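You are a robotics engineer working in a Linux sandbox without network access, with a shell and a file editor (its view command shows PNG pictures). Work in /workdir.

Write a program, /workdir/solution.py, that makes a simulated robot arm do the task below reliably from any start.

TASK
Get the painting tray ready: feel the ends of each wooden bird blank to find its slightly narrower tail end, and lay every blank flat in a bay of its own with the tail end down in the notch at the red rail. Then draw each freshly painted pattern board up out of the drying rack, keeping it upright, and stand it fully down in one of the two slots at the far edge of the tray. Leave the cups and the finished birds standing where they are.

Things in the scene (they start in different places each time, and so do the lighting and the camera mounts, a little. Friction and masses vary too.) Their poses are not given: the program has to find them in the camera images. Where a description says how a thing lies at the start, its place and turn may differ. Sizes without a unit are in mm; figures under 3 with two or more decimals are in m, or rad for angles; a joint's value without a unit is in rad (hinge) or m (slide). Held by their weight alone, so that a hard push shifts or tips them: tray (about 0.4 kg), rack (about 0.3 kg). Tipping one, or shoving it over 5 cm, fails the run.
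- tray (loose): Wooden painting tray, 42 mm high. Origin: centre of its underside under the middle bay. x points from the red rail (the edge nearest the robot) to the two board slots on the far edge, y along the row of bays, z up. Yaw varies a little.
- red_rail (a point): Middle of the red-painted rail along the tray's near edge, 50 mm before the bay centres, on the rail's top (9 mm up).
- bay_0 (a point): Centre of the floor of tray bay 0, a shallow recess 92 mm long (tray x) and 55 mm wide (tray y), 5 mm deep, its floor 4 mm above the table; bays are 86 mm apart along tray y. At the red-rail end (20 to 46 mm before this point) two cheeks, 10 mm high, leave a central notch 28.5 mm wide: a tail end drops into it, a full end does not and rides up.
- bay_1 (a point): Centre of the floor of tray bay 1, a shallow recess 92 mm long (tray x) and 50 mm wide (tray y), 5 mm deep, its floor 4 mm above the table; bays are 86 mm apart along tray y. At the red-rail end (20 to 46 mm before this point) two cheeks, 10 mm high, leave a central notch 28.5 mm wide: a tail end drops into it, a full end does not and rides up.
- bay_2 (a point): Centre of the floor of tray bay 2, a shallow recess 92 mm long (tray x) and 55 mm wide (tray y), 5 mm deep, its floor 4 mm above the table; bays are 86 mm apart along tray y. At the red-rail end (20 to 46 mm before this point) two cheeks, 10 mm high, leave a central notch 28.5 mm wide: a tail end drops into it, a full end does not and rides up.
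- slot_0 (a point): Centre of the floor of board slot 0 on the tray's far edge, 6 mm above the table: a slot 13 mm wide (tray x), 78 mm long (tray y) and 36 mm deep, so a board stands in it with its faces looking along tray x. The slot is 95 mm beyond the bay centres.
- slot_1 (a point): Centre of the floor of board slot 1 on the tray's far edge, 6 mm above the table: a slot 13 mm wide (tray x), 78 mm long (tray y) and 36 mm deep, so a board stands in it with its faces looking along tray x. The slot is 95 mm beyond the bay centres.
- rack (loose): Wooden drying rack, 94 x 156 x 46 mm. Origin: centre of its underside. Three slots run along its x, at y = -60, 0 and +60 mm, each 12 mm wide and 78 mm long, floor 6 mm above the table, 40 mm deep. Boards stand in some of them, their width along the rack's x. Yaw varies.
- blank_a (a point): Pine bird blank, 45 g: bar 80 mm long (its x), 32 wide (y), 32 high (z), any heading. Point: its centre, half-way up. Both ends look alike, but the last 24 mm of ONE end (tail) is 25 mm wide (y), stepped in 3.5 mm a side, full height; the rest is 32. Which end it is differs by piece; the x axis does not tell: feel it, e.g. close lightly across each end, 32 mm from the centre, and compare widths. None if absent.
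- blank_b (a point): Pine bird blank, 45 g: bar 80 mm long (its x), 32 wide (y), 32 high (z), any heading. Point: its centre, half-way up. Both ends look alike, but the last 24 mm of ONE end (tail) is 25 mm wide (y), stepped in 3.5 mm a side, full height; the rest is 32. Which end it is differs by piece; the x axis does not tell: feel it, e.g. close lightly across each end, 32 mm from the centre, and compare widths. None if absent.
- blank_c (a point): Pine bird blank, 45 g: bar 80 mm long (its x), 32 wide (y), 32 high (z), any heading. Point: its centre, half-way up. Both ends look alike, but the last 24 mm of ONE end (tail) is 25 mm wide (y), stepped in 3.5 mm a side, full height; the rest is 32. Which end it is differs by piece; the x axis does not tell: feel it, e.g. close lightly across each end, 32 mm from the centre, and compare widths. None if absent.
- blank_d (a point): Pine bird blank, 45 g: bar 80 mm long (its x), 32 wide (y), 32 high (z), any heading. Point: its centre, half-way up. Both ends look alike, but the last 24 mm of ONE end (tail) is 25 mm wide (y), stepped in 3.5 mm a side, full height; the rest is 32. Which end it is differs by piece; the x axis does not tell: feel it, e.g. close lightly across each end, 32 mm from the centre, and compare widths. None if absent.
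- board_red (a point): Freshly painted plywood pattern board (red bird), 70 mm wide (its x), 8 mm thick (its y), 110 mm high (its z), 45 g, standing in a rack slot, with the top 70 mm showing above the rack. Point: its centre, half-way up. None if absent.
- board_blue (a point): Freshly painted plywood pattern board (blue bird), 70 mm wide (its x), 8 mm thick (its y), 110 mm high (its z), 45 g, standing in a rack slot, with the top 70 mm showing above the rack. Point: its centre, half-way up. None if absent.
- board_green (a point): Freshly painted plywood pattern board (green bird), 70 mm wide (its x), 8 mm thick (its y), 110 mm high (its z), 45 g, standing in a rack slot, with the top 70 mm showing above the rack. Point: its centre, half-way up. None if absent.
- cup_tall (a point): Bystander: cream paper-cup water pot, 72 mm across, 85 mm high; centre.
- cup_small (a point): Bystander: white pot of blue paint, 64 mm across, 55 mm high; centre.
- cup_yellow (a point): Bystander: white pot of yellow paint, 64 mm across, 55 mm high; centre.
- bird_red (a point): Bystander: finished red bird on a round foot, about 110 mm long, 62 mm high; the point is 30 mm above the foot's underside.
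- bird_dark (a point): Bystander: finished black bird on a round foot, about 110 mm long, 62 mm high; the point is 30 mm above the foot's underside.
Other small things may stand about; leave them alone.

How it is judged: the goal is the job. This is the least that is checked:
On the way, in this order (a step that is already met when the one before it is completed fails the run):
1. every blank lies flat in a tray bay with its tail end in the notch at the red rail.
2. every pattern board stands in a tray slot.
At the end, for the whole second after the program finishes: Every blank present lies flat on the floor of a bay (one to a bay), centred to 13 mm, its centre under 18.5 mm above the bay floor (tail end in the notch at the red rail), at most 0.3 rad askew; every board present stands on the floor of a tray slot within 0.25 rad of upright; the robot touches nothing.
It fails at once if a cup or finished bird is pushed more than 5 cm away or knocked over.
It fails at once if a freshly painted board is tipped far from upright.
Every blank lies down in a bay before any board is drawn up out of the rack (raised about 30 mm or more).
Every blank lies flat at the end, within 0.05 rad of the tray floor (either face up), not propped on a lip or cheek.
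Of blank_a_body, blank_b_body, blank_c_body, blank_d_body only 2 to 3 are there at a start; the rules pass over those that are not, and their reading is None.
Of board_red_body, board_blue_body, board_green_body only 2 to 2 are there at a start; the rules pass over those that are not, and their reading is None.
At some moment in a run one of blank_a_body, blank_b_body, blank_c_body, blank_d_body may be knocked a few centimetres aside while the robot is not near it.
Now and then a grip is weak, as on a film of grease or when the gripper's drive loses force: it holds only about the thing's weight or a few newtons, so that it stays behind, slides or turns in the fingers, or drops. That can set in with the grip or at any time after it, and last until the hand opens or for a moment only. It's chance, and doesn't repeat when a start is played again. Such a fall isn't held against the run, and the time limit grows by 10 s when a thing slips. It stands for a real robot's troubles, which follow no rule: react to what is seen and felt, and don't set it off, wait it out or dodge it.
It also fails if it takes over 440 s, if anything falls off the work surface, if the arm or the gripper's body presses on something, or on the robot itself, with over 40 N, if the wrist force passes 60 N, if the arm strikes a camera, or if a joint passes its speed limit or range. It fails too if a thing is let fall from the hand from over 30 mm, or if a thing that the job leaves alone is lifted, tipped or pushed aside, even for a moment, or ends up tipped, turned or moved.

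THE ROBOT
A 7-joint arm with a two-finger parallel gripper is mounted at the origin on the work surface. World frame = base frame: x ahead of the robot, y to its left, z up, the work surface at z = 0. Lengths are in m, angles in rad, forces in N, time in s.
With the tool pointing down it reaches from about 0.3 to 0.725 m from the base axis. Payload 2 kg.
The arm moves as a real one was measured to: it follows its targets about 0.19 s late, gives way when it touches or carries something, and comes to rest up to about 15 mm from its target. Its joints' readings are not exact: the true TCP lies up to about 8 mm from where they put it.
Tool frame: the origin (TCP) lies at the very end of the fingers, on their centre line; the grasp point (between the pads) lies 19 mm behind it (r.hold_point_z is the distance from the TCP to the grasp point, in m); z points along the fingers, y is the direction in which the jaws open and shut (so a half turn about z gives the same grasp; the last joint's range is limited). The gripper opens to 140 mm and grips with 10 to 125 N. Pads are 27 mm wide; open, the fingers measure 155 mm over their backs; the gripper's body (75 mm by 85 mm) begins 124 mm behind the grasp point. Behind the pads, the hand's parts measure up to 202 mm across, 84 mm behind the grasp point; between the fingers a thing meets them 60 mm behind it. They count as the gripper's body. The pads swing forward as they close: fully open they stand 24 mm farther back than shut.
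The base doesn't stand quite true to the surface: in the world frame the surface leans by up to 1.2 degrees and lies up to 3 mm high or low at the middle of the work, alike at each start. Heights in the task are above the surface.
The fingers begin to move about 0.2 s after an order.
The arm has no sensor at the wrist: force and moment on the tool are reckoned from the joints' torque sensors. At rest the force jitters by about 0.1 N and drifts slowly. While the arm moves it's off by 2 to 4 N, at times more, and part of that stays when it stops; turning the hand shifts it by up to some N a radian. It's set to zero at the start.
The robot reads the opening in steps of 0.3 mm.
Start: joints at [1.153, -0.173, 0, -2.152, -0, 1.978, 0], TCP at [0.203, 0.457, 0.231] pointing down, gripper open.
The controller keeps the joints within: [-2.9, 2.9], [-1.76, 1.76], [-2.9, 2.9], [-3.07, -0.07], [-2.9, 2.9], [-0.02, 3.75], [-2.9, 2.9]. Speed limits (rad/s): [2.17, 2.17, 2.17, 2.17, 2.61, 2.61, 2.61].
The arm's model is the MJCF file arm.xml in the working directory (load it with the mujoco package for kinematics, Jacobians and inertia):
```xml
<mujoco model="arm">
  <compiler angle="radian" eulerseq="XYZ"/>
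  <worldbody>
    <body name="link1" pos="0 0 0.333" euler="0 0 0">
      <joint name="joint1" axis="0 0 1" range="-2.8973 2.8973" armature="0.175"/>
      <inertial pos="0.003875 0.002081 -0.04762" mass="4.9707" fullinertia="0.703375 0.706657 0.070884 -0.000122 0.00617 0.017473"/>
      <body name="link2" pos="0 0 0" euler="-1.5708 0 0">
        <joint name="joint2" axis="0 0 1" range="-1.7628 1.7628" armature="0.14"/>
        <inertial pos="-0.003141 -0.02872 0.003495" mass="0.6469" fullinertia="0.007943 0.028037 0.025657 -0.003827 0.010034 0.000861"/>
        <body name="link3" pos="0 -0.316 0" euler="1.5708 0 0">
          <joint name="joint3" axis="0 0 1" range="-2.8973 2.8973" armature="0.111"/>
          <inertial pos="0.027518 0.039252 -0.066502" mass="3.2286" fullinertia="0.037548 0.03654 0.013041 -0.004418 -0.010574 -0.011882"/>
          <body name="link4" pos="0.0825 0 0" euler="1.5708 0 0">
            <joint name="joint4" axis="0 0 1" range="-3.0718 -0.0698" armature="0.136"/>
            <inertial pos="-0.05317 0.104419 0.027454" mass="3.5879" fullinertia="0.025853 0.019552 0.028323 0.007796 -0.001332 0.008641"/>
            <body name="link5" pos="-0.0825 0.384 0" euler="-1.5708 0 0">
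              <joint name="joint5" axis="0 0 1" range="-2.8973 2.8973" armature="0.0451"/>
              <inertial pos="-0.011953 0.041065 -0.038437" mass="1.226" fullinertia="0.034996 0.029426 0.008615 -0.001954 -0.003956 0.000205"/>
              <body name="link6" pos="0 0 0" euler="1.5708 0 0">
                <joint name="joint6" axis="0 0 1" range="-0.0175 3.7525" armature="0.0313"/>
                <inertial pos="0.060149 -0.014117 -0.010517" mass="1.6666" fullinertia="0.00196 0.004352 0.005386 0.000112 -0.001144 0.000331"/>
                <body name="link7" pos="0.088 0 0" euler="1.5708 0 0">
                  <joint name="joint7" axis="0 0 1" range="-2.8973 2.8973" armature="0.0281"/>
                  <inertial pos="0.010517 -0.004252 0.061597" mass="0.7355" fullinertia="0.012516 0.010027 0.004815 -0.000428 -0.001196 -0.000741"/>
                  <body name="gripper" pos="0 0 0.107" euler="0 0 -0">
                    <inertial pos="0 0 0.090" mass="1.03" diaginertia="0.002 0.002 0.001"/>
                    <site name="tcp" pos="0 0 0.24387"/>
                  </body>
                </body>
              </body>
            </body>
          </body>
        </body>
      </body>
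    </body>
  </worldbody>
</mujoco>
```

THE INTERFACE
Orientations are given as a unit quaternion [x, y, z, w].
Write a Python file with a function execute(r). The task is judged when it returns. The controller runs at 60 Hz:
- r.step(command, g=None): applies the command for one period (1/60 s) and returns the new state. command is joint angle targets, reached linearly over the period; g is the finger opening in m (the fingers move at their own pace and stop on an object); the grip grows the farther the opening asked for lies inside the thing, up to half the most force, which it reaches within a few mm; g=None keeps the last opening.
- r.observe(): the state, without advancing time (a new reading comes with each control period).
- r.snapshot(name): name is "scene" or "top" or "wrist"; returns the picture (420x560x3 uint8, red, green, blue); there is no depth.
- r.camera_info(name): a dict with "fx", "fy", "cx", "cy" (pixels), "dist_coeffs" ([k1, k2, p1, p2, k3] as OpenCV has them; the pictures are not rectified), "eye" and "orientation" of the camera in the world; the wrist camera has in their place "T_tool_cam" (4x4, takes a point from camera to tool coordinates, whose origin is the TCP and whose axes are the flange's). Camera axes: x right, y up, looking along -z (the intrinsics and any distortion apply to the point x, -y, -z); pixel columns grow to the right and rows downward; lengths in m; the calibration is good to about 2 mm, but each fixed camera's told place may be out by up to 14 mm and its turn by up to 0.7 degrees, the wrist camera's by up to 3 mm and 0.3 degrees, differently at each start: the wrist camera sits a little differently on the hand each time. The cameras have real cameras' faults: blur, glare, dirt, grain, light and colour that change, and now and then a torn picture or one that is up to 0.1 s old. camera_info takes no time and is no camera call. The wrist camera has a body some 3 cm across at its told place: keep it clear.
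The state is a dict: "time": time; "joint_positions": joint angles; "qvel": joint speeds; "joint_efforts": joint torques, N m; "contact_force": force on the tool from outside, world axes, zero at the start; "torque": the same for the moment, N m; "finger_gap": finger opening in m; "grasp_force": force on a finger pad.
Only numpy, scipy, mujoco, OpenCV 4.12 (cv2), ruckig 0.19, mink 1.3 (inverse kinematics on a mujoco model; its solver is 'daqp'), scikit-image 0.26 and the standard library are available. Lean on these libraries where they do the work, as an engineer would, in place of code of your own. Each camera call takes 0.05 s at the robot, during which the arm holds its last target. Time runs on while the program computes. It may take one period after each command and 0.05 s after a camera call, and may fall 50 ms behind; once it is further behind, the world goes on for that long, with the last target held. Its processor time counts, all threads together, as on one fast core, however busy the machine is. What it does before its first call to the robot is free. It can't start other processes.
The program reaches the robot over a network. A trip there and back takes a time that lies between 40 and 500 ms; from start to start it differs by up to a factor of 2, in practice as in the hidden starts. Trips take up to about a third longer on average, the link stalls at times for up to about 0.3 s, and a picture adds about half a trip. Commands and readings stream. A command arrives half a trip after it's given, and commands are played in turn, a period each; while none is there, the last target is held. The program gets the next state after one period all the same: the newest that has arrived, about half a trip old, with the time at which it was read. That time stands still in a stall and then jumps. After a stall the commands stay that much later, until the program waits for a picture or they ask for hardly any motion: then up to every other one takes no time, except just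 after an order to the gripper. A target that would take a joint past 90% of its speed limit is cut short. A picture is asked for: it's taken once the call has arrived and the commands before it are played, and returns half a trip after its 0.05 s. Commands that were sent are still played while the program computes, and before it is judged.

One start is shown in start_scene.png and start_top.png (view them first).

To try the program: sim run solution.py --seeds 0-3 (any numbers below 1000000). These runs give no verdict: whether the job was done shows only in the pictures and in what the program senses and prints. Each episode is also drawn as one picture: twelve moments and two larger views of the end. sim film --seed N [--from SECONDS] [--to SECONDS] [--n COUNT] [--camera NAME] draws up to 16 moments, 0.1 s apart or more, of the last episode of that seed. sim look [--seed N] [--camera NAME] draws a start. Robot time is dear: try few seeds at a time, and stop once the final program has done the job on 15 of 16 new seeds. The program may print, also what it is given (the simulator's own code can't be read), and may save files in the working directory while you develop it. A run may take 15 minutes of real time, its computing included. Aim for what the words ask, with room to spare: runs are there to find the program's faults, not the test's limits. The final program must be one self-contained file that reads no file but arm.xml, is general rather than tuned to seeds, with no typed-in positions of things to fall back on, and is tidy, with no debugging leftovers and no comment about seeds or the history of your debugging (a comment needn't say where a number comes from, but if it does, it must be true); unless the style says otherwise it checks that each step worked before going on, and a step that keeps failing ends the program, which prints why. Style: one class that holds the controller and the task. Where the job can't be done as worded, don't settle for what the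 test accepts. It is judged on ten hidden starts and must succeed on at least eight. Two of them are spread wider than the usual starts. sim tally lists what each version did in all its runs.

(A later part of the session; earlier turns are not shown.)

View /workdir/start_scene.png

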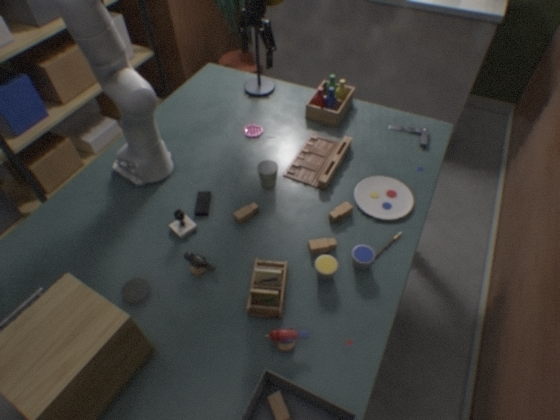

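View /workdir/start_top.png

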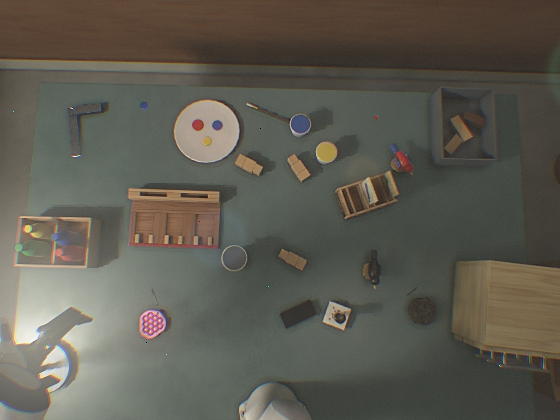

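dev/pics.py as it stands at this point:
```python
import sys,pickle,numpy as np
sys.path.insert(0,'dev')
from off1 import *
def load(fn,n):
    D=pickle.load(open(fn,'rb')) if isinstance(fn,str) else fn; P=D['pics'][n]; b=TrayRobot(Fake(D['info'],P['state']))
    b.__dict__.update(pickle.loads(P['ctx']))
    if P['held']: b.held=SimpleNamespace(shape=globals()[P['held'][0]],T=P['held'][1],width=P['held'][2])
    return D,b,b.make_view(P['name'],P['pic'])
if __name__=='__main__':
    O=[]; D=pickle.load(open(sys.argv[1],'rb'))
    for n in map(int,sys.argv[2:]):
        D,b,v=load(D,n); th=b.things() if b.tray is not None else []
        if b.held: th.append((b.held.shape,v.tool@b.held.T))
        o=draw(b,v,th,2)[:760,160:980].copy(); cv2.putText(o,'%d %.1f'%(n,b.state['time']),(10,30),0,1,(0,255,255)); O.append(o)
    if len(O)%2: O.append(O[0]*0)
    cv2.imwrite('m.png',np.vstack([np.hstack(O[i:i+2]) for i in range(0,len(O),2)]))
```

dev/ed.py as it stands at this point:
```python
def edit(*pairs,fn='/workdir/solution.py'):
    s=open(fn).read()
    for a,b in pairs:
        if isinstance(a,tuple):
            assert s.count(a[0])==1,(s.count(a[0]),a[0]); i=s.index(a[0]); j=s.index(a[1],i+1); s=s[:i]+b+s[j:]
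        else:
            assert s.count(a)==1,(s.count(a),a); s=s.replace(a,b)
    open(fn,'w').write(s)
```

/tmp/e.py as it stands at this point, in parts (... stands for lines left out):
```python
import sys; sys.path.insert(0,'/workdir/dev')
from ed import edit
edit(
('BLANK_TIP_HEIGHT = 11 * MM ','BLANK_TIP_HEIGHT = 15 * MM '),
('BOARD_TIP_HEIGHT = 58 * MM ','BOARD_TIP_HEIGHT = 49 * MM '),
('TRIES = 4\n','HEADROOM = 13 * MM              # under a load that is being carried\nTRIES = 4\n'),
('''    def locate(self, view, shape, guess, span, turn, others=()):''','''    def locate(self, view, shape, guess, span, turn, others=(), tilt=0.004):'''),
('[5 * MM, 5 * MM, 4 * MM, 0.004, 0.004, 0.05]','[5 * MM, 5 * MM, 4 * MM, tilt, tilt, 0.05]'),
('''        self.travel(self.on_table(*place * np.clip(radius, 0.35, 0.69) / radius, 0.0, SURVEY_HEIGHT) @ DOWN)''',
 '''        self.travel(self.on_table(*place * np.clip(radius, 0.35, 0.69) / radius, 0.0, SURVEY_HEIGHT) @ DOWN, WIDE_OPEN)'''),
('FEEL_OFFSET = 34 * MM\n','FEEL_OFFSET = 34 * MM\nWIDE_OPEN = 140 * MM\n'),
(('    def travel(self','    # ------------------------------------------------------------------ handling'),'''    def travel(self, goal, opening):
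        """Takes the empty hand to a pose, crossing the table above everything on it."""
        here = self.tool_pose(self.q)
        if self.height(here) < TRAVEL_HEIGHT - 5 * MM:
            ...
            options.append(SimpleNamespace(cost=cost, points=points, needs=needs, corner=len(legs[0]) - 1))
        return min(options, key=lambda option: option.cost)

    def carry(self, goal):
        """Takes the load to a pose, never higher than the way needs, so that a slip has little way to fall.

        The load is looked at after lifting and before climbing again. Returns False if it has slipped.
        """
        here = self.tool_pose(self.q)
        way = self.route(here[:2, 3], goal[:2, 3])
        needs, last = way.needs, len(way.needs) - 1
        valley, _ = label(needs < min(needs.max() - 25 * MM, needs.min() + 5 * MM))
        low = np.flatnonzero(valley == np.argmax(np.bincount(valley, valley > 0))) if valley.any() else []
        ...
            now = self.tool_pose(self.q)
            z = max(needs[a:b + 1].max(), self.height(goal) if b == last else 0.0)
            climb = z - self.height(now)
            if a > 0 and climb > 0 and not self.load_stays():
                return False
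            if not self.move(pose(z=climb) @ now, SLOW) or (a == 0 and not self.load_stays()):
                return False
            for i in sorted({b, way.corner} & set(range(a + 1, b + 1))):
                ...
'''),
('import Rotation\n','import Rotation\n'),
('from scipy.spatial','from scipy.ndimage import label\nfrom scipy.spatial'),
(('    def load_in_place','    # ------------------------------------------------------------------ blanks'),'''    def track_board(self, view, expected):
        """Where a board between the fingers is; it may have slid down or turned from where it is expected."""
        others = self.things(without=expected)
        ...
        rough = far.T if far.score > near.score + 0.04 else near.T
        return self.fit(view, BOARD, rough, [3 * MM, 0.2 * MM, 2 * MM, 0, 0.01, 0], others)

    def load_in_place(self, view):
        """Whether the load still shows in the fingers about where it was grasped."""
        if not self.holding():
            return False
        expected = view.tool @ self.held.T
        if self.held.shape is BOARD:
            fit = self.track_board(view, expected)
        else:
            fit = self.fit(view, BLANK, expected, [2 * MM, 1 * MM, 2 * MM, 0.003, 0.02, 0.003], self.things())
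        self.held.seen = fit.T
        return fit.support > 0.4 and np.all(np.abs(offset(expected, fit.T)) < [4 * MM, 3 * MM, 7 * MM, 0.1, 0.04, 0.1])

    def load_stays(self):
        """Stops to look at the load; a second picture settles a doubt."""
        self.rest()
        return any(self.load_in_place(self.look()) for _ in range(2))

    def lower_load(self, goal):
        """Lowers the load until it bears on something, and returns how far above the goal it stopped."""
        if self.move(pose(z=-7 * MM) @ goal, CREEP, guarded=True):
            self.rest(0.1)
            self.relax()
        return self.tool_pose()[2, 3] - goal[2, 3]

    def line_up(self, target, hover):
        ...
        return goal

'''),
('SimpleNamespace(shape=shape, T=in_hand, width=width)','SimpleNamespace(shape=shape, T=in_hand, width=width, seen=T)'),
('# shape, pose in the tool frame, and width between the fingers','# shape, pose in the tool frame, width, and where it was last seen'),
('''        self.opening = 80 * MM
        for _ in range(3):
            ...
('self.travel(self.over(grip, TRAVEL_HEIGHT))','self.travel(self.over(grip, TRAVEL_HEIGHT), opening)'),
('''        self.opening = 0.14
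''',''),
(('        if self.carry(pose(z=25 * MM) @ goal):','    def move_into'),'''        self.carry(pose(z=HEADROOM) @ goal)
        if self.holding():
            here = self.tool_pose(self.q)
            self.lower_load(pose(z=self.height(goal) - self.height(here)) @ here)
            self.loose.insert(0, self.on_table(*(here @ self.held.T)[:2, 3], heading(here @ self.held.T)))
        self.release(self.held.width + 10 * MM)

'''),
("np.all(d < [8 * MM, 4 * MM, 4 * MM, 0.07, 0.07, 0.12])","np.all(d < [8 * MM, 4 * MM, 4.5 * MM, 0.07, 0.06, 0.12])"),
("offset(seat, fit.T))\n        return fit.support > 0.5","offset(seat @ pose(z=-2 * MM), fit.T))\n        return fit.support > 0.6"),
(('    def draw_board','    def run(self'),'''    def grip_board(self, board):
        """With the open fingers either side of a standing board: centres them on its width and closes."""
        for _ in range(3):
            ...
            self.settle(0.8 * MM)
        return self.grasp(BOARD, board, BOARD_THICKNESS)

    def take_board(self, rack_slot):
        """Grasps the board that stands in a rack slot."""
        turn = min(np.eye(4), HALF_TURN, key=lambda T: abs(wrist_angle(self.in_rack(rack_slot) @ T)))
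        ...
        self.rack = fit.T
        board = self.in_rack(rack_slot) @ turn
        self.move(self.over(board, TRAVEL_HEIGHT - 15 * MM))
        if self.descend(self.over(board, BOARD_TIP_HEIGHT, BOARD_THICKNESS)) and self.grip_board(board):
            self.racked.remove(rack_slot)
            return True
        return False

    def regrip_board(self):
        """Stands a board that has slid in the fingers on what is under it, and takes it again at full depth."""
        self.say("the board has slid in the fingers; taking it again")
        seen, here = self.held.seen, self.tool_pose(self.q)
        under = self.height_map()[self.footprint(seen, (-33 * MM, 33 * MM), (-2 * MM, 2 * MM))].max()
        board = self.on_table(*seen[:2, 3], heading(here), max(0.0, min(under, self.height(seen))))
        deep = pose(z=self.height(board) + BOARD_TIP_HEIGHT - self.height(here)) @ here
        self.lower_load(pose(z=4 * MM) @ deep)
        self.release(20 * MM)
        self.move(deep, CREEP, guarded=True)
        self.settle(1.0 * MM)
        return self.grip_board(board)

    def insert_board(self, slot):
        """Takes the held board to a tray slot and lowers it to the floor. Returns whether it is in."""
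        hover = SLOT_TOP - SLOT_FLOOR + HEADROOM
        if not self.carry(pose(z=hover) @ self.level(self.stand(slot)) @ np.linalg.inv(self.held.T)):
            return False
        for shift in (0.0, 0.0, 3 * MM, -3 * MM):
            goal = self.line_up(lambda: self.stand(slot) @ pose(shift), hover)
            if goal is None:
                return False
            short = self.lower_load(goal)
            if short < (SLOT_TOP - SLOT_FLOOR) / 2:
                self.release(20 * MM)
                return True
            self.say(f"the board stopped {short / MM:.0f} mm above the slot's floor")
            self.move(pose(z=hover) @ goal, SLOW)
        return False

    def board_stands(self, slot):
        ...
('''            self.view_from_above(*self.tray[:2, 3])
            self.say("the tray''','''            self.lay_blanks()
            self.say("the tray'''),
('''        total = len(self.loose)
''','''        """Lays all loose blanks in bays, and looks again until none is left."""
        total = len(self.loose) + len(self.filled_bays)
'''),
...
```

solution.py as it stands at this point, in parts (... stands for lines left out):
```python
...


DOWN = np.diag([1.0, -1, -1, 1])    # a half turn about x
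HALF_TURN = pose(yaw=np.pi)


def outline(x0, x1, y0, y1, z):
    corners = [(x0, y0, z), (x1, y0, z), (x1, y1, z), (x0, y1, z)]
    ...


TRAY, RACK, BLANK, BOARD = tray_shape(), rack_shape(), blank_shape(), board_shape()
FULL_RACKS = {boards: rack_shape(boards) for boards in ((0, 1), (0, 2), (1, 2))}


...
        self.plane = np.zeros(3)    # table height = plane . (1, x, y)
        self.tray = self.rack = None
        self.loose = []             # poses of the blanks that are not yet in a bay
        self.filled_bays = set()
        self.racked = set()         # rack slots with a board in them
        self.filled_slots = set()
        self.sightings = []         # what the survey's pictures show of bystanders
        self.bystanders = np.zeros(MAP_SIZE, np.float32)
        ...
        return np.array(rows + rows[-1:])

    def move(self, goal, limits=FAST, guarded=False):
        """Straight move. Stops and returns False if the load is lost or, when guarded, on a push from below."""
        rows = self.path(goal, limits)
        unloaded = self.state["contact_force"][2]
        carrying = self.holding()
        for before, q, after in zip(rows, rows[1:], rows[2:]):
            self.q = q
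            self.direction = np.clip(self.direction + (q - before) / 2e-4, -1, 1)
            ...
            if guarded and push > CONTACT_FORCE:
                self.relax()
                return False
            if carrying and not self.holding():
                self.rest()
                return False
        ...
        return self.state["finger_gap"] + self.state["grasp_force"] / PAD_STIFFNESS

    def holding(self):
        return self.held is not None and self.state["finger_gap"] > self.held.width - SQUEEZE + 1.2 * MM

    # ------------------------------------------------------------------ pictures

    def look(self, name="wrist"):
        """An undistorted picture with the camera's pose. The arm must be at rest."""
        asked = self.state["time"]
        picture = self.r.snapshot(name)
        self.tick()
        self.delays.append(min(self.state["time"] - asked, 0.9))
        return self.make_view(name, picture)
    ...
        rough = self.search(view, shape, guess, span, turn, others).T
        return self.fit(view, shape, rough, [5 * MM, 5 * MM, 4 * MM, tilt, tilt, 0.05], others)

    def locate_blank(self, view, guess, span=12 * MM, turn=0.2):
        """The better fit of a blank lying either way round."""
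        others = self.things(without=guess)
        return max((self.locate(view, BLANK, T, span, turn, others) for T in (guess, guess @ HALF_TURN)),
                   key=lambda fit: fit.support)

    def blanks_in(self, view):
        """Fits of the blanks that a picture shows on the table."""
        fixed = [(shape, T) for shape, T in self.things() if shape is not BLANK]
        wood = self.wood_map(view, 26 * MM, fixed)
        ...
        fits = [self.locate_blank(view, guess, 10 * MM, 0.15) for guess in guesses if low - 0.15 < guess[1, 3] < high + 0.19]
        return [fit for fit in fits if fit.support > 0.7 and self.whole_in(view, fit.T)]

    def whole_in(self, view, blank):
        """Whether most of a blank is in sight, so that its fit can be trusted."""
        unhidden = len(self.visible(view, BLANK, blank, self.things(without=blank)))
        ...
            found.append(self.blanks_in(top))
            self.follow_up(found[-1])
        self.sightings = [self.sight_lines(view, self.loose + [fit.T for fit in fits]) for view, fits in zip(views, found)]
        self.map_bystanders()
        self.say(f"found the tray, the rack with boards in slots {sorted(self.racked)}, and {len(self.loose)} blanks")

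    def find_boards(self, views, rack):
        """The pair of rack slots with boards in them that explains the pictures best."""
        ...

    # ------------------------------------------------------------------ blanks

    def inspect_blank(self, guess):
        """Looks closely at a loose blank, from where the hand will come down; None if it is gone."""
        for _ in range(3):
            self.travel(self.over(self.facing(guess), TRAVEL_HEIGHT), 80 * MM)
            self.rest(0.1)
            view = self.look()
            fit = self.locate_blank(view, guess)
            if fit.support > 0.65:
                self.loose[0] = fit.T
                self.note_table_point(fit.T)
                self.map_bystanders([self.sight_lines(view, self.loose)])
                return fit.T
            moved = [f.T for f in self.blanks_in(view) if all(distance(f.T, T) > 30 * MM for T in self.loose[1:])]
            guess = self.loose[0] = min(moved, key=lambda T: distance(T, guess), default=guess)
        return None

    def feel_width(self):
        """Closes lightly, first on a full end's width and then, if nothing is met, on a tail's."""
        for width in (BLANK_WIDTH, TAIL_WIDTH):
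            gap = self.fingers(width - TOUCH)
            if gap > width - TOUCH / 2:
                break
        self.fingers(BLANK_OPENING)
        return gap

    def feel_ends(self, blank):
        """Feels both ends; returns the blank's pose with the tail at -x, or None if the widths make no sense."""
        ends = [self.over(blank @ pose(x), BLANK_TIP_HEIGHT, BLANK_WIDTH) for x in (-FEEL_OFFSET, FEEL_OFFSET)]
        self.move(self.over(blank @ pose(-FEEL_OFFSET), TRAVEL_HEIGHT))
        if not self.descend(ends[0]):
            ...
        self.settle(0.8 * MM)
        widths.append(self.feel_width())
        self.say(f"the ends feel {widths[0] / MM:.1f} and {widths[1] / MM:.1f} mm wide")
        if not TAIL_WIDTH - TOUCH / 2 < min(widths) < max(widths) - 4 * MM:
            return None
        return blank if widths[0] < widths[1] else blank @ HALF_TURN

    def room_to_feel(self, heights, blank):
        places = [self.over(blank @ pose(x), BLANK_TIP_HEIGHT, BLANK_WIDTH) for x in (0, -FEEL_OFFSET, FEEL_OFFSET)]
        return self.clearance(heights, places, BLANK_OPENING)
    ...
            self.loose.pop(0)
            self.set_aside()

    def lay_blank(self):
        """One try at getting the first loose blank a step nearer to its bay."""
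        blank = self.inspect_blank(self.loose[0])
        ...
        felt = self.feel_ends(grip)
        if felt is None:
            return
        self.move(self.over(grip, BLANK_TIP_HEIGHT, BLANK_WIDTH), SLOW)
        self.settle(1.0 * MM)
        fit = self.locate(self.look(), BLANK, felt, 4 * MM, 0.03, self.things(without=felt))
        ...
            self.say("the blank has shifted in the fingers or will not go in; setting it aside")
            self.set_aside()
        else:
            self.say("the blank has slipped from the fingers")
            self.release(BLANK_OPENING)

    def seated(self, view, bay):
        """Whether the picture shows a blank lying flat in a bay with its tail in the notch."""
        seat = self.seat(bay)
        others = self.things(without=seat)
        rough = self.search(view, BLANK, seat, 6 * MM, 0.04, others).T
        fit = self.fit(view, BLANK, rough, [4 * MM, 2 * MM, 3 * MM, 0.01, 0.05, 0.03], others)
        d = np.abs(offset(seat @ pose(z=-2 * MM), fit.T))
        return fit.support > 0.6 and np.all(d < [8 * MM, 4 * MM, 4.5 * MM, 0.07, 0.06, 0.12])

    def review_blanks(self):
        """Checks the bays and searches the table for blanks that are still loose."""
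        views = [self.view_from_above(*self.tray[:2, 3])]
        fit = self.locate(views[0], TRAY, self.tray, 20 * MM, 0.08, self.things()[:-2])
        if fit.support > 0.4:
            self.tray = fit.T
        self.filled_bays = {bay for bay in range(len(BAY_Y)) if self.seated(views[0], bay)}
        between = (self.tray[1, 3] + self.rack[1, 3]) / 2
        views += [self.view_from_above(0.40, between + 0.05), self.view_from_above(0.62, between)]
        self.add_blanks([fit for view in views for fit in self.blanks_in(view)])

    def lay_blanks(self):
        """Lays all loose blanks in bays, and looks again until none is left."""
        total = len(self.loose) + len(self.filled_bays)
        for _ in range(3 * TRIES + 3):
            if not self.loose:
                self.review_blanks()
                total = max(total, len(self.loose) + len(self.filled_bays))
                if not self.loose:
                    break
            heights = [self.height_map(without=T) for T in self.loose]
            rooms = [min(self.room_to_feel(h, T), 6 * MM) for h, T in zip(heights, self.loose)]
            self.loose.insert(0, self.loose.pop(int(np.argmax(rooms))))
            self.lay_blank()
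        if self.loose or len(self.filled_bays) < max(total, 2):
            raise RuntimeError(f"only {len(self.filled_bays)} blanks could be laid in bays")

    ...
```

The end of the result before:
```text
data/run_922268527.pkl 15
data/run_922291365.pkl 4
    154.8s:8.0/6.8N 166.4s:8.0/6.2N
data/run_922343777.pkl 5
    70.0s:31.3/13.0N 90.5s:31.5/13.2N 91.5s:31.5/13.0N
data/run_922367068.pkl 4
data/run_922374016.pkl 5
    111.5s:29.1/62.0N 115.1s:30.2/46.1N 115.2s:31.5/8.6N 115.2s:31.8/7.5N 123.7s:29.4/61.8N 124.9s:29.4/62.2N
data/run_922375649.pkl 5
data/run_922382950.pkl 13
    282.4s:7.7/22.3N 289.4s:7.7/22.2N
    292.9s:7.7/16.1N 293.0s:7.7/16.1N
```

```bash
cd /workdir; cat > dev/off5.py <<'E'
import sys; sys.path.insert(0,'dev')
from pics import *
import glob
D=pickle.load(open('data/run_922382950.pkl','rb')); L=D['log']; b=TrayRobot(Fake(D['info'],D['pics'][0]['state']))
for t in(203.6,216.2,226.1,235.1,244.6,256.6,270.3):
    l=L[np.searchsorted(L[:,0],t)]; print(116.6-b.tool_pose(l[8:15])[2,3]*1000,l[18]*1000,l[19])
O=[]
for f in sorted(glob.glob('data/run_*.pkl'))[1:]:
    D=pickle.load(open(f,'rb')); n=[i for i,p in enumerate(D['pics']) if 'review_blanks' in p['who']][0]; D,b,v=load(D,n)
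    rgb=cv2.GaussianBlur(v.rgb,(0,0),1.); r,g,bl=np.moveaxis(rgb,2,0)
    on=b.silhouette(v,[(TRAY,b.tray)],0); R=[]
    for x in((r-g)/(r+20),(r-bl)/(r+20),(r-g)/(r-bl+10)):
        R.append(cv2.applyColorMap((x/np.median(x[on])*150).clip(0,255).astype('u1'),cv2.COLORMAP_TURBO))
    O.append(np.vstack([a[50:240,140:400] for a in[v.rgb[...,::-1].clip(0,255).astype('u1')]+R]))
cv2.imwrite('m.png',np.hstack(O))
E
python dev/off5.py
```

View /workdir/m.png

```text
60.447318785221206 7.155 60.71962237358093
30.66712790675662 5.5649999999999995 62.35440015792847
36.72964733390539 6.095 62.69641041755676
48.52306791372803 6.625 61.35519862174988
30.63543766738765 5.5649999999999995 62.39012360572815
67.2000160366147 7.42 60.657477378845215
30.80620089914592 5.5649999999999995 62.47495651245117
```

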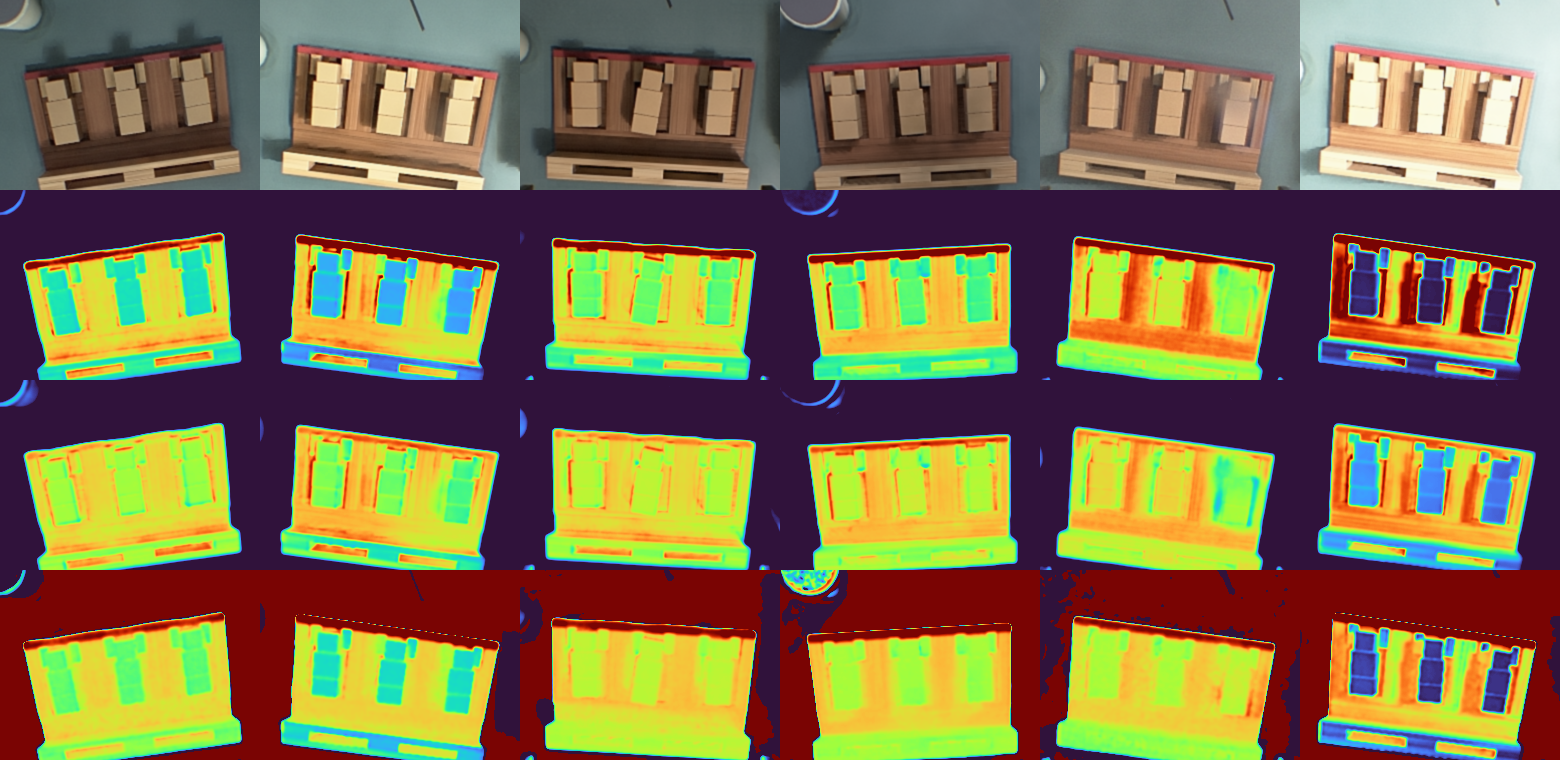

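```bash
cd /workdir; cat > dev/off6.py <<'E'
import sys; sys.path.insert(0,'dev')
from pics import *
log,pics,info=pickle.load(open(f'data/p3.pkl','rb')); b=TrayRobot(Fake(info,log[0][1])); b.cameras['scene']=info['scene']
def mk(i): b.state=pics[i][2]; return b.make_view(pics[i][0],pics[i][1])
log1,pics1,info1=pickle.load(open(f'data/p1.pkl','rb')); b1=TrayRobot(Fake(info1,log[0][1])); b1.cameras['scene']=info1['scene']
def mk1(i): b1.state=pics1[i][2]; return b1.make_view(pics1[i][0],pics1[i][1])
def tri(obs):
    A=np.zeros((3,3));c=np.zeros(3)
    for v,uv in obs:
        d=v.T[:3,:3]@np.linalg.solve(v.K,[*uv,1]); d/=np.linalg.norm(d); P=np.eye(3)-np.outer(d,d); A+=P; c+=P@v.T[:3,3]
    return np.linalg.solve(A,c)
print('box',tri([(mk1(15),(97,114)),(mk1(16),(121,102)),(mk1(0),(461,254))]),tri([(mk1(1),(129,317)),(mk1(0),(461,254))]))
cv2.imwrite('m.png',np.hstack([cv2.resize(v.rgb[...,::-1].clip(0,255).astype('u1'),None,fx=1.6,fy=1.6) for v in(mk1(0),mk1(1))]))
print('bottle',tri([(mk1(8),(546,207)),(mk1(0),(62,253))]))
E
python dev/off6.py
```

View /workdir/m.png

```text
box [ 0.43 -0.55 -0.02] [ 0.4  -0.52  0.11]
bottle [0.42 0.57 0.13]
```

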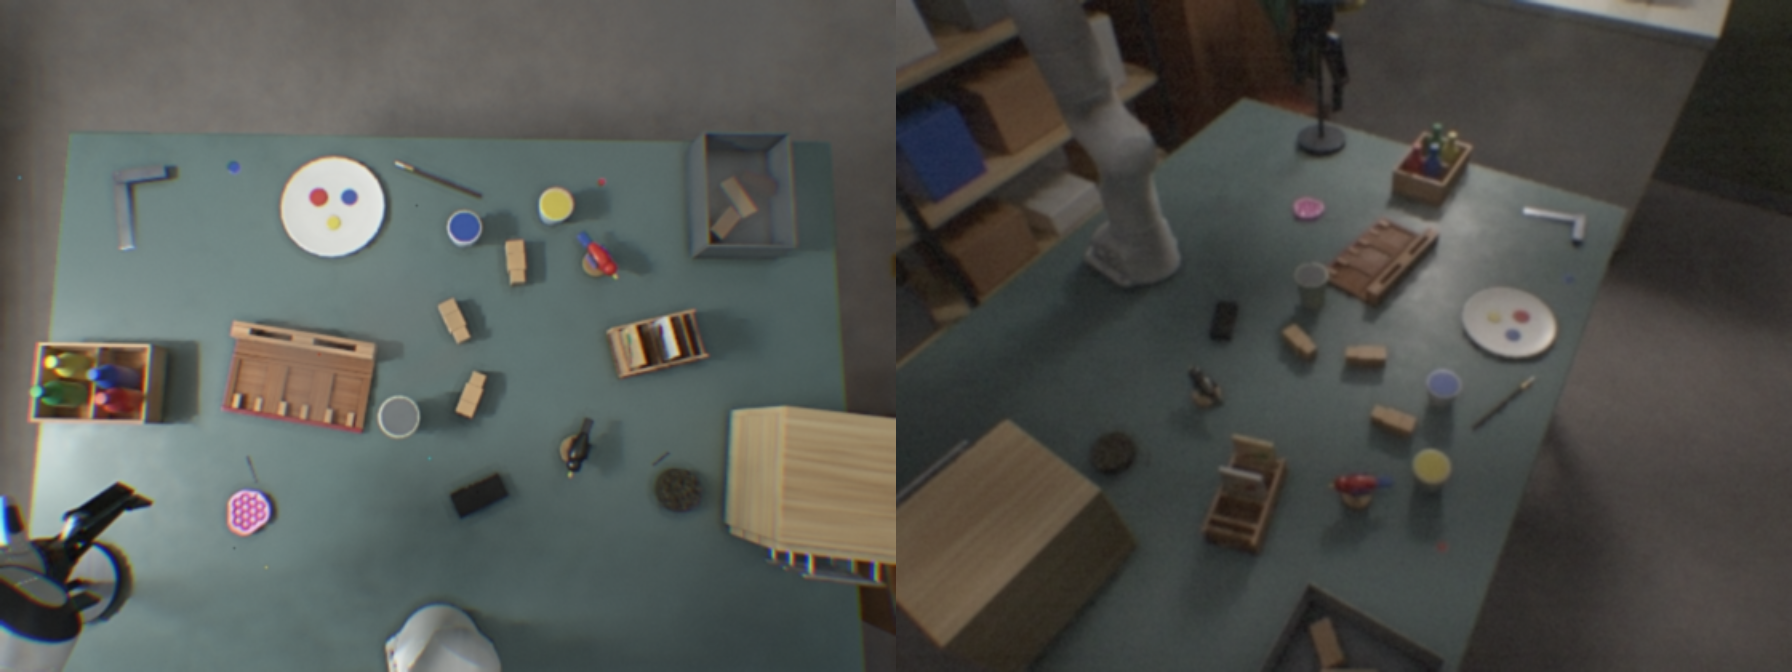

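```bash
cd /workdir; cat > /tmp/e.py <<'E'
import sys; sys.path.insert(0,'/workdir/dev')
from ed import edit
edit(
('HEADROOM = 13','''DEEP_GRIP_GAP = 6.8 * MM        # a firmly held board reads thinner than this once it has slid some 10 mm down
FIRM_FORCE, SLACK_FORCE = 55.0, 2.5
HEADROOM = 13'''),
('''        carrying = self.holding()
''','''        carrying = self.grip_is_sound()
'''),
('''if carrying and not self.holding():''','''if carrying and not self.grip_is_sound():'''),
("Stops and returns False if the load is lost or,","Stops and returns False if the load slips or,"),
('''SQUEEZE + 1.2 * MM
''','''SQUEEZE + 1.2 * MM

    def grip_is_sound(self):
        """Whether the fingers feel their load as they should. The nearer its tips a pad is loaded, the more it gives."""
        if not self.holding() or self.held.shape is BLANK:
            return self.holding()
        force = self.state["grasp_force"]
        return force > SLACK_FORCE and (force < FIRM_FORCE or self.state["finger_gap"] > DEEP_GRIP_GAP)
'''),
(('    def track_board','    def lower_load'),'''    def load_in_place(self, view):
        """Whether the load still sits in the fingers as it was grasped: a board is felt, a blank also seen."""
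        if not self.grip_is_sound() or self.held.shape is BOARD:
            return self.grip_is_sound()
        expected = view.tool @ self.held.T
        fit = self.fit(view, BLANK, expected, [2 * MM, 1 * MM, 2 * MM, 0.003, 0.02, 0.003], self.things())
        return fit.support > 0.5 and np.all(np.abs(offset(expected, fit.T)) < [4 * MM, 4 * MM, 5 * MM, 0.1, 0.06, 0.1])

    def load_stays(self):
        """Stops to check the load; a second picture settles a doubt."""
        self.rest()
        return any(self.load_in_place(self.look()) for _ in range(2))

'''),
(', width=width, seen=T)',', width=width)'),
('# shape, pose in the tool frame, width, and where it was last seen','# shape, pose in the tool frame, and width between the fingers'),
('''        if self.move(pose(z=-7 * MM) @ goal, CREEP, guarded=True):
            self.rest(0.1)
            self.relax()
''','''        self.move(pose(z=-7 * MM) @ goal, CREEP, guarded=True)
        self.rest(0.1)
        self.relax()
'''),
(('    def locate_blank','    def whole_in'),'''    def on_tray(self, T):
        x, y = offset(self.tray, T)[:2]
        return -66 * MM < x < 121 * MM and abs(y) < 143 * MM

    def locate_blank(self, view, guess, span=12 * MM, turn=0.2):
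        """The best fit of a blank lying either way round; if that is poor, also propped up or on its side."""
        others = self.things(without=guess)
        ways = (guess, guess @ HALF_TURN)
        best = max((self.locate(view, BLANK, T, span, turn, others) for T in ways), key=lambda fit: fit.support)
        if self.on_tray(guess) or 0.45 < best.support < 0.8:
            for T in ways:
                tries = [(T @ twist([0, 0, 0, 0, pitch, 0]), np.eye(4)) for pitch in (-0.15, 0, 0.15) if self.on_tray(guess)]
                for start, lie in tries + [(T, ON_ITS_SIDE)]:
                    axes = (0, 2) if lie is ON_ITS_SIDE else (0, 1)
                    rough = self.search(view, BLANK, start @ lie, span, turn, others, axes).T
                    fit = self.fit(view, BLANK, rough, [5 * MM] * 3 + [0.06 if tries else 0.01] * 3, others)
                    if fit.support > best.support + 0.03:
                        best = SimpleNamespace(T=fit.T @ np.linalg.inv(lie), support=fit.support)
        return best

    def blanks_in(self, view):
        """Fits of the loose blanks that a picture shows, on the table or astray on the tray."""
        def guesses(wood, height):
            return self.rectangles(self.rectify(view, wood, height + 26 * MM), (BLANK_LENGTH, BLANK_WIDTH),
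                                   np.arange(0, np.pi, np.pi / 18), 7, 0.35)

        fixed = [(shape, T) for shape, T in self.things() if not any(T is loose for loose in self.loose)]
        wood = self.colours(view)[0]
        low, high = sorted((self.rack[1, 3], self.tray[1, 3]))
        places = [T for T in guesses(wood * ~self.silhouette(view, fixed, 1), 0.0)
                  if low - 0.15 < T[1, 3] < high + 0.19 and not self.on_tray(T)]
        tray = self.silhouette(view, [(TRAY, self.tray)], 0)
        if self.disturbed and tray.any():
            redness = (view.rgb[..., 0] - view.rgb[..., 1]) / (view.rgb[..., 0] + 20)
            pale = np.clip((0.92 - redness / np.percentile(redness[tray], 70)) / 0.15, 0, 1)
            hidden = self.silhouette(view, [thing for thing in fixed if thing[0] is not TRAY] + [(SLOT_BLOCK, self.tray)], 1)
            places += [pose(z=9 * MM) @ T for T in guesses(wood * pale * ~hidden, 9 * MM) if self.on_tray(T)]
        fits = [self.locate_blank(view, T, 10 * MM, 0.15) for T in places]
        return [fit for fit in fits if fit.support > 0.7 and self.whole_in(view, fit.T)]

'''),
('FULL_RACKS = {','SLOT_BLOCK = SimpleNamespace(boxes=TRAY.boxes[2:3])\nFULL_RACKS = {'),
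('HALF_TURN = pose(yaw=np.pi)\n','HALF_TURN = pose(yaw=np.pi)\nON_ITS_SIDE = twist([0, BLANK_WIDTH / 2, BLANK_WIDTH / 2, np.pi / 2, 0, 0])\n'),
('        self.filled_bays = set()\n','        self.filled_bays = set()\n        self.disturbed = False      # whether a blank may have come down on the tray outside a bay\n'),
(('    def inspect_blank','    def feel_width'),'''    def inspect_blank(self, guess):
        """Looks closely at the first loose blank, from where the hand will come down; None if it is gone."""
        for _ in range(3):
            self.travel(self.over(self.facing(self.on_table(*guess[:2, 3], heading(guess))), TRAVEL_HEIGHT), 80 * MM)
            self.rest(0.1)
            view = self.look()
            fit = self.locate_blank(view, guess)
            if fit.support > 0.65:
                self.loose[0] = fit.T
                if self.lies_on_table(fit.T):
                    self.note_table_point(fit.T)
                self.map_bystanders([self.sight_lines(view, self.loose)])
                return fit.T
            moved = [f.T for f in self.blanks_in(view) if all(distance(f.T, T) > 30 * MM for T in self.loose[1:])]
            guess = self.loose[0] = min(moved, key=lambda T: distance(T, guess), default=guess)
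        return None

    def lies_on_table(self, blank):
        return not self.on_tray(blank) and self.height(blank) < 7 * MM

'''),
(('    def feel_ends','        ends = ['),'''    def feel_ends(self, blank):
        """Widths of the end at -x and the end at +x, or None if the fingers could not get there."""
'''),
(('        if not TAIL_WIDTH - TOUCH / 2','    def room_to_feel'),'''        return widths

'''),
(('    def lay_blank(self','        self.move(self.over(grip, BLANK_TIP'),'''    def roll_over(self, blank):
        """Rolls a blank that lies on its side past the tipping point, holding it by its ends."""
        spot = self.free_place(self.height_map(without=blank), blank)
        if distance(spot, blank) > 15 * MM:
            self.move_into_the_open(self.height_map(without=blank), blank)
            return
        grip = min((self.level(blank) @ pose(yaw=turn) for turn in (-np.pi / 2, np.pi / 2)), key=lambda T: abs(wrist_angle(T)))

        def leaning(angle, height):
            return grip @ twist([0, 0, height, 0, angle, 0]) @ pose(z=-3 * MM - swing(BLANK_LENGTH)) @ DOWN

        self.travel(self.over(grip, TRAVEL_HEIGHT), LENGTHWISE_OPENING)
        self.move(leaning(-ROLL / 2, TRAVEL_HEIGHT - 20 * MM))
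        if self.descend(leaning(-ROLL / 2, BLANK_WIDTH / 2)) and self.grasp(BLANK, blank, BLANK_LENGTH):
            on_edge = BLANK_WIDTH / 2 * (np.cos(ROLL) + np.sin(ROLL))
            if all(self.move(leaning(angle, on_edge + HEADROOM), SLOW) for angle in (-ROLL / 2, ROLL / 2)):
                self.lower_load(leaning(ROLL / 2, on_edge + 3 * MM))
            self.release(LENGTHWISE_OPENING)
        self.travel(self.over(grip, TRAVEL_HEIGHT), LENGTHWISE_OPENING)

    def lay_blank(self):
        """One try at getting the first loose blank a step nearer to its bay."""
        blank = self.inspect_blank(self.loose[0])
        if blank is None:
            self.say("the blank is not where it was seen")
            self.add_blanks(self.blanks_in(self.view_from_above(*self.loose.pop(0)[:2, 3])))
            return
        heights = self.height_map(without=blank)
        if not self.lies_on_table(blank) or self.room_to_feel(heights, blank) < 3 * MM:
            self.say("this blank cannot be felt where it lies; moving it into the open")
            self.move_into_the_open(heights, blank)
            return
        self.opening = BLANK_OPENING
        grip = self.facing(blank)
        widths = self.feel_ends(grip)
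        if widths is None:
            return
        if min(widths) > BLANK_WIDTH - 1.5 * MM:
            self.say("the blank lies on its side")
            self.roll_over(blank)
            return
        if not TAIL_WIDTH - TOUCH / 2 < min(widths) < max(widths) - 4 * MM:
            return
        felt = grip if widths[0] < widths[1] else grip @ HALF_TURN
'''),
('FEEL_OFFSET = 34 * MM\n','FEEL_OFFSET = 34 * MM\nROLL = np.radians(64)           # a blank rolled this far falls onto its next face\n'),
('''        if not self.holding():
            self.say("the blank has slipped''' if 0 else '''            self.say("the blank has slipped from the fingers")
            self.release(BLANK_OPENING)
''','''            self.say("the blank has slipped from the fingers")
            self.release(BLANK_OPENING)
            self.review_blanks()
'''),
('''        self.carry(pose(z=HEADROOM) @ goal)
        if self.holding():
            here = self.tool_pose(self.q)
            self.lower_load(pose(z=self.height(goal) - self.height(here)) @ here)
            self.loose.insert(0, self.on_table(*(here @ self.held.T)[:2, 3], heading(here @ self.held.T)))
        self.release(self.held.width + 10 * MM)
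''','''        self.carry(pose(z=HEADROOM) @ goal, check=False)
        laid = self.holding()
        if laid:
            self.lower_load(goal)
            self.loose.insert(0, place)
        self.release(self.held.width + 10 * MM)
        if not laid:
            self.say("the blank has slipped from the fingers")
            self.review_blanks()
'''),
('def carry(self, goal):','def carry(self, goal, check=True):'),
('''        The load is looked at after lifting and before climbing again. Returns False if it has slipped.''','''        A blank is checked by eye after lifting and before climbing again. Returns False if the load slips.'''),
('''        needs, last = way.needs''','''        check = check and self.held.shape is BLANK
        needs, last = way.needs'''),
('''            if a > 0 and climb > 0 and not self.load_stays():
                return False
            if not self.move(pose(z=climb) @ now, SLOW) or (a == 0 and not self.load_stays()):''','''            if not self.grip_is_sound() or (check and a > 0 and climb > 0 and not self.load_stays()):
                return False
            if not self.move(pose(z=climb) @ now, SLOW) or (check and a == 0 and not self.load_stays()):'''),
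(('    def seated','    def lay_blanks'),'''    def seated(self, view, bay):
        """Whether the picture shows a blank lying flat in a bay with its tail in the notch."""
        seat = self.seat(bay) @ pose(z=-2 * MM)
        others = self.things(without=seat)
        rough = self.search(view, BLANK, seat, 10 * MM, 0.2, others).T
        fit = self.fit(view, BLANK, rough, [4 * MM, 2 * MM, 3 * MM, 0.02, 0.05, 0.03], others)
        d = np.abs(offset(seat, fit.T))
        return fit.support > 0.7 and np.all(d < [8 * MM, 9 * MM, 4.5 * MM, 0.07, 0.06, 0.22])

    def review_blanks(self):
        """Checks the bays, and searches tray and table for blanks that are still loose."""
        expected = self.filled_bays
        views = [self.view_from_above(*self.tray[:2, 3])]
        fit = self.locate(views[0], TRAY, self.tray, 20 * MM, 0.08, self.things()[:-2], tilt=0.01)
        if fit.support > 0.45:
            self.tray = fit.T
        self.filled_bays = {bay for bay in range(len(BAY_Y))
                            if self.seated(views[0], bay) or bay in expected and self.seated(self.look(), bay)}
        between = (self.tray[1, 3] + self.rack[1, 3]) / 2
        views += [self.view_from_above(0.40, between + 0.05), self.view_from_above(0.62, between)]
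        self.loose = []
        self.add_blanks([fit for view in views for fit in self.blanks_in(view, on_tray=view is views[0])])
        if len(self.loose) + len(self.filled_bays) < self.blank_count:
            self.add_blanks(self.blanks_in(self.view_from_above(*self.rack[:2, 3])))

'''),
('''        self.disturbed = False      # whether a blank may have come down on the tray outside a bay
''','''        self.blank_count = 2        # how many blanks there are known to be
'''),
('    def blanks_in(self, view):\n        """Fits of the loose blanks that a picture shows, on the table or astray on the tray."""','    def blanks_in(self, view, on_tray=False):\n        """Fits of the loose blanks that a picture shows on the table and, if asked, astray on the tray."""'),
('if self.disturbed and tray.any():','if on_tray and tray.any():'),
('moved = [f.T for f in self.blanks_in(view) if all(distance(f.T, T) > 30 * MM for T in self.loose[1:])]','moved = [f.T for f in self.blanks_in(view, on_tray=self.on_tray(guess))\n                     if all(distance(f.T, T) > 30 * MM for T in self.loose[1:])]'),
(('        total = len(self.loose)','            heights = [self.height_map'),'''        for _ in range(3 * TRIES + 3):
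            if not self.loose:
                self.review_blanks()
                if not self.loose:
                    break
'''),
('if self.loose or len(self.filled_bays) < max(total, 2):','if self.loose or len(self.filled_bays) < self.blank_count:'),
('''        self.map_bystanders()
''','''        self.map_bystanders()
        self.blank_count = int(np.clip(len(self.loose), 2, len(BAY_Y)))
'''),
(('    def grip_board','    def take_board'),'''    def grip_board(self, board, span):
        """With the open fingers either side of a standing board: centres them on its width and closes."""
        for _ in range(3):
            view = self.look()
            upright = view.tool @ DOWN @ pose(*offset(view.tool @ DOWN, board)[:3])
            others = self.things(without=board)
            rough = max((self.search(view, BOARD, upright @ pose(y=y * MM), span, 0.0, others, axes=(0, 2))
                         for y in (-3, -1.5, 0, 1.5, 3)), key=lambda found: found.score)
            board = self.fit(view, BOARD, rough.T, [3 * MM, 2 * MM, 2 * MM, 0.02, 0, 0.01], others).T
            miss = offset(view.tool @ DOWN, board)
            if abs(miss[0]) < 5 * MM:
                break
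            self.move(self.tool_pose(self.q) @ pose(miss[0]), SLOW)
            self.settle(0.8 * MM)
        return self.grasp(BOARD, board, BOARD_THICKNESS)

'''),
('and self.grip_board(board):','and self.grip_board(board, 5 * MM):'),
(('    def regrip_board','    def insert_board'),'''    def regrip_board(self):
        """Stands a slipping board on what is under it, and takes it again at full depth."""
        self.say("the board is slipping in the fingers; taking it again")
        here = self.tool_pose(self.q)
        board = here @ self.held.T
        under = self.height_map()[self.footprint(board, (-33 * MM, 33 * MM), (-2 * MM, 2 * MM))].max()
        deep = pose(z=under + BOARD_TIP_HEIGHT - self.height(here)) @ here
        slots = [self.in_rack(k) for k in range(len(RACK_Y))] + [self.stand(k) for k in range(len(SLOT_Y))]
        if any(distance(board, slot) < 3 * MM for slot in slots):
            deep = pose(z=SLOT_FLOOR - under) @ deep
        if self.height(deep) < self.height(here):
            self.lower_load(pose(z=4 * MM) @ deep)
        for _ in range(TRIES):
            self.release(20 * MM)
            if self.height(deep) < self.height(self.tool_pose(self.q)) and not self.move(deep, CREEP, guarded=True):
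                self.move(pose(z=18 * MM) @ self.tool_pose(self.q), CREEP)
            self.settle(1.0 * MM)
            here = self.tool_pose(self.q)
            if not self.grip_board(here @ DOWN @ pose(z=-BOARD_TIP_HEIGHT), 10 * MM):
                return False
            if self.grip_is_sound():
                break
            deep = pose(z=max(-14 * MM, BOARD_TIP_HEIGHT - self.height(here))) @ here
        return True

'''),
('''            if short < (SLOT_TOP - SLOT_FLOOR) / 2:
                self.release(20 * MM)
                return True
''','''            if short < (SLOT_TOP - SLOT_FLOOR) / 2:
                self.release(20 * MM)
                return True
            if not self.grip_is_sound():
                return False
'''),
)
E
python /tmp/e.py
cat > dev/off7.py <<'E'
import sys; sys.path.insert(0,'dev')
from pics import *
import glob
for f in sorted(glob.glob('data/run_*.pkl'))[1:]:
    D=pickle.load(open(f,'rb')); n=[i for i,p in enumerate(D['pics']) if 'review_blanks' in p['who']][0]; D,b,v=load(D,n)
    b.tray=b.locate(v,TRAY,b.tray,.02,.08,b.things()[:-2],tilt=.01).T
    print(f,[bool(b.seated(v,k)) for k in range(3)],'strays',len(b.blanks_in(v,True)))
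    b.filled_bays=set(); t=time.time(); print('   unmasked',[(offset(b.tray,x.T)[:3].round(3)*1000,round(float(x.support),2)) for x in b.blanks_in(v,True)],time.time()-t)
    T=b.tray; D,b2,v=load(D,1); b2.__dict__.update(pickle.loads(D['pics'][n]['ctx'])); v=b2.make_view('wrist',D['pics'][1]['pic']); b2.filled_bays=set(); b2.tray=T
    print('   empty',[bool(b2.seated(v,k)) for k in range(3)],[(show(x.T)[:3],round(float(x.support),2)) for x in b2.blanks_in(v,True) if b2.on_tray(x.T)])
E
python dev/off7.py
```

```text
data/run_922291365.pkl [True, True, True] strays 0
   unmasked [(array([  2., -86.,   2.]), 0.96), (array([ 5., 89.,  1.]), 1.0)] 0.8357248306274414
   empty [False, False, False] []
data/run_922343777.pkl [True, True, True] strays 0
   unmasked [(array([  2., -85.,   3.]), 0.97), (array([ 1., 88., -2.]), 0.92)] 0.850236177444458
   empty [False, False, False] []
data/run_922367068.pkl [True, True, True] strays 0
   unmasked [(array([ -0., -85.,   3.]), 1.0), (array([-1., 86.,  2.]), 0.95)] 0.7782166004180908
   empty [False, False, False] []
data/run_922374016.pkl [True, True, True] strays 0
   unmasked [(array([-1., -0.,  3.]), 0.98), (array([-0., 86.,  2.]), 0.98), (array([  1., -86.,   2.]), 0.99)] 0.8496811389923096
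   empty [False, False, False] []
data/run_922375649.pkl [True, True, True] strays 0
   unmasked [(array([-1.,  1.,  2.]), 0.97), (array([  1., -86.,   3.]), 0.99), (array([ 4., 88., -1.]), 0.9)] 0.8403511047363281
   empty [False, False, False] []
data/run_922382950.pkl [True, True, True] strays 2
   unmasked [(array([  3., -85.,   3.]), 0.88), (array([1., 2., 3.]), 1.0), (array([ 2., 87.,  3.]), 0.96)] 1.0218064785003662
   empty [False, False, False] [(array([440.16, 230.44,  21.93]), 0.81)]
```

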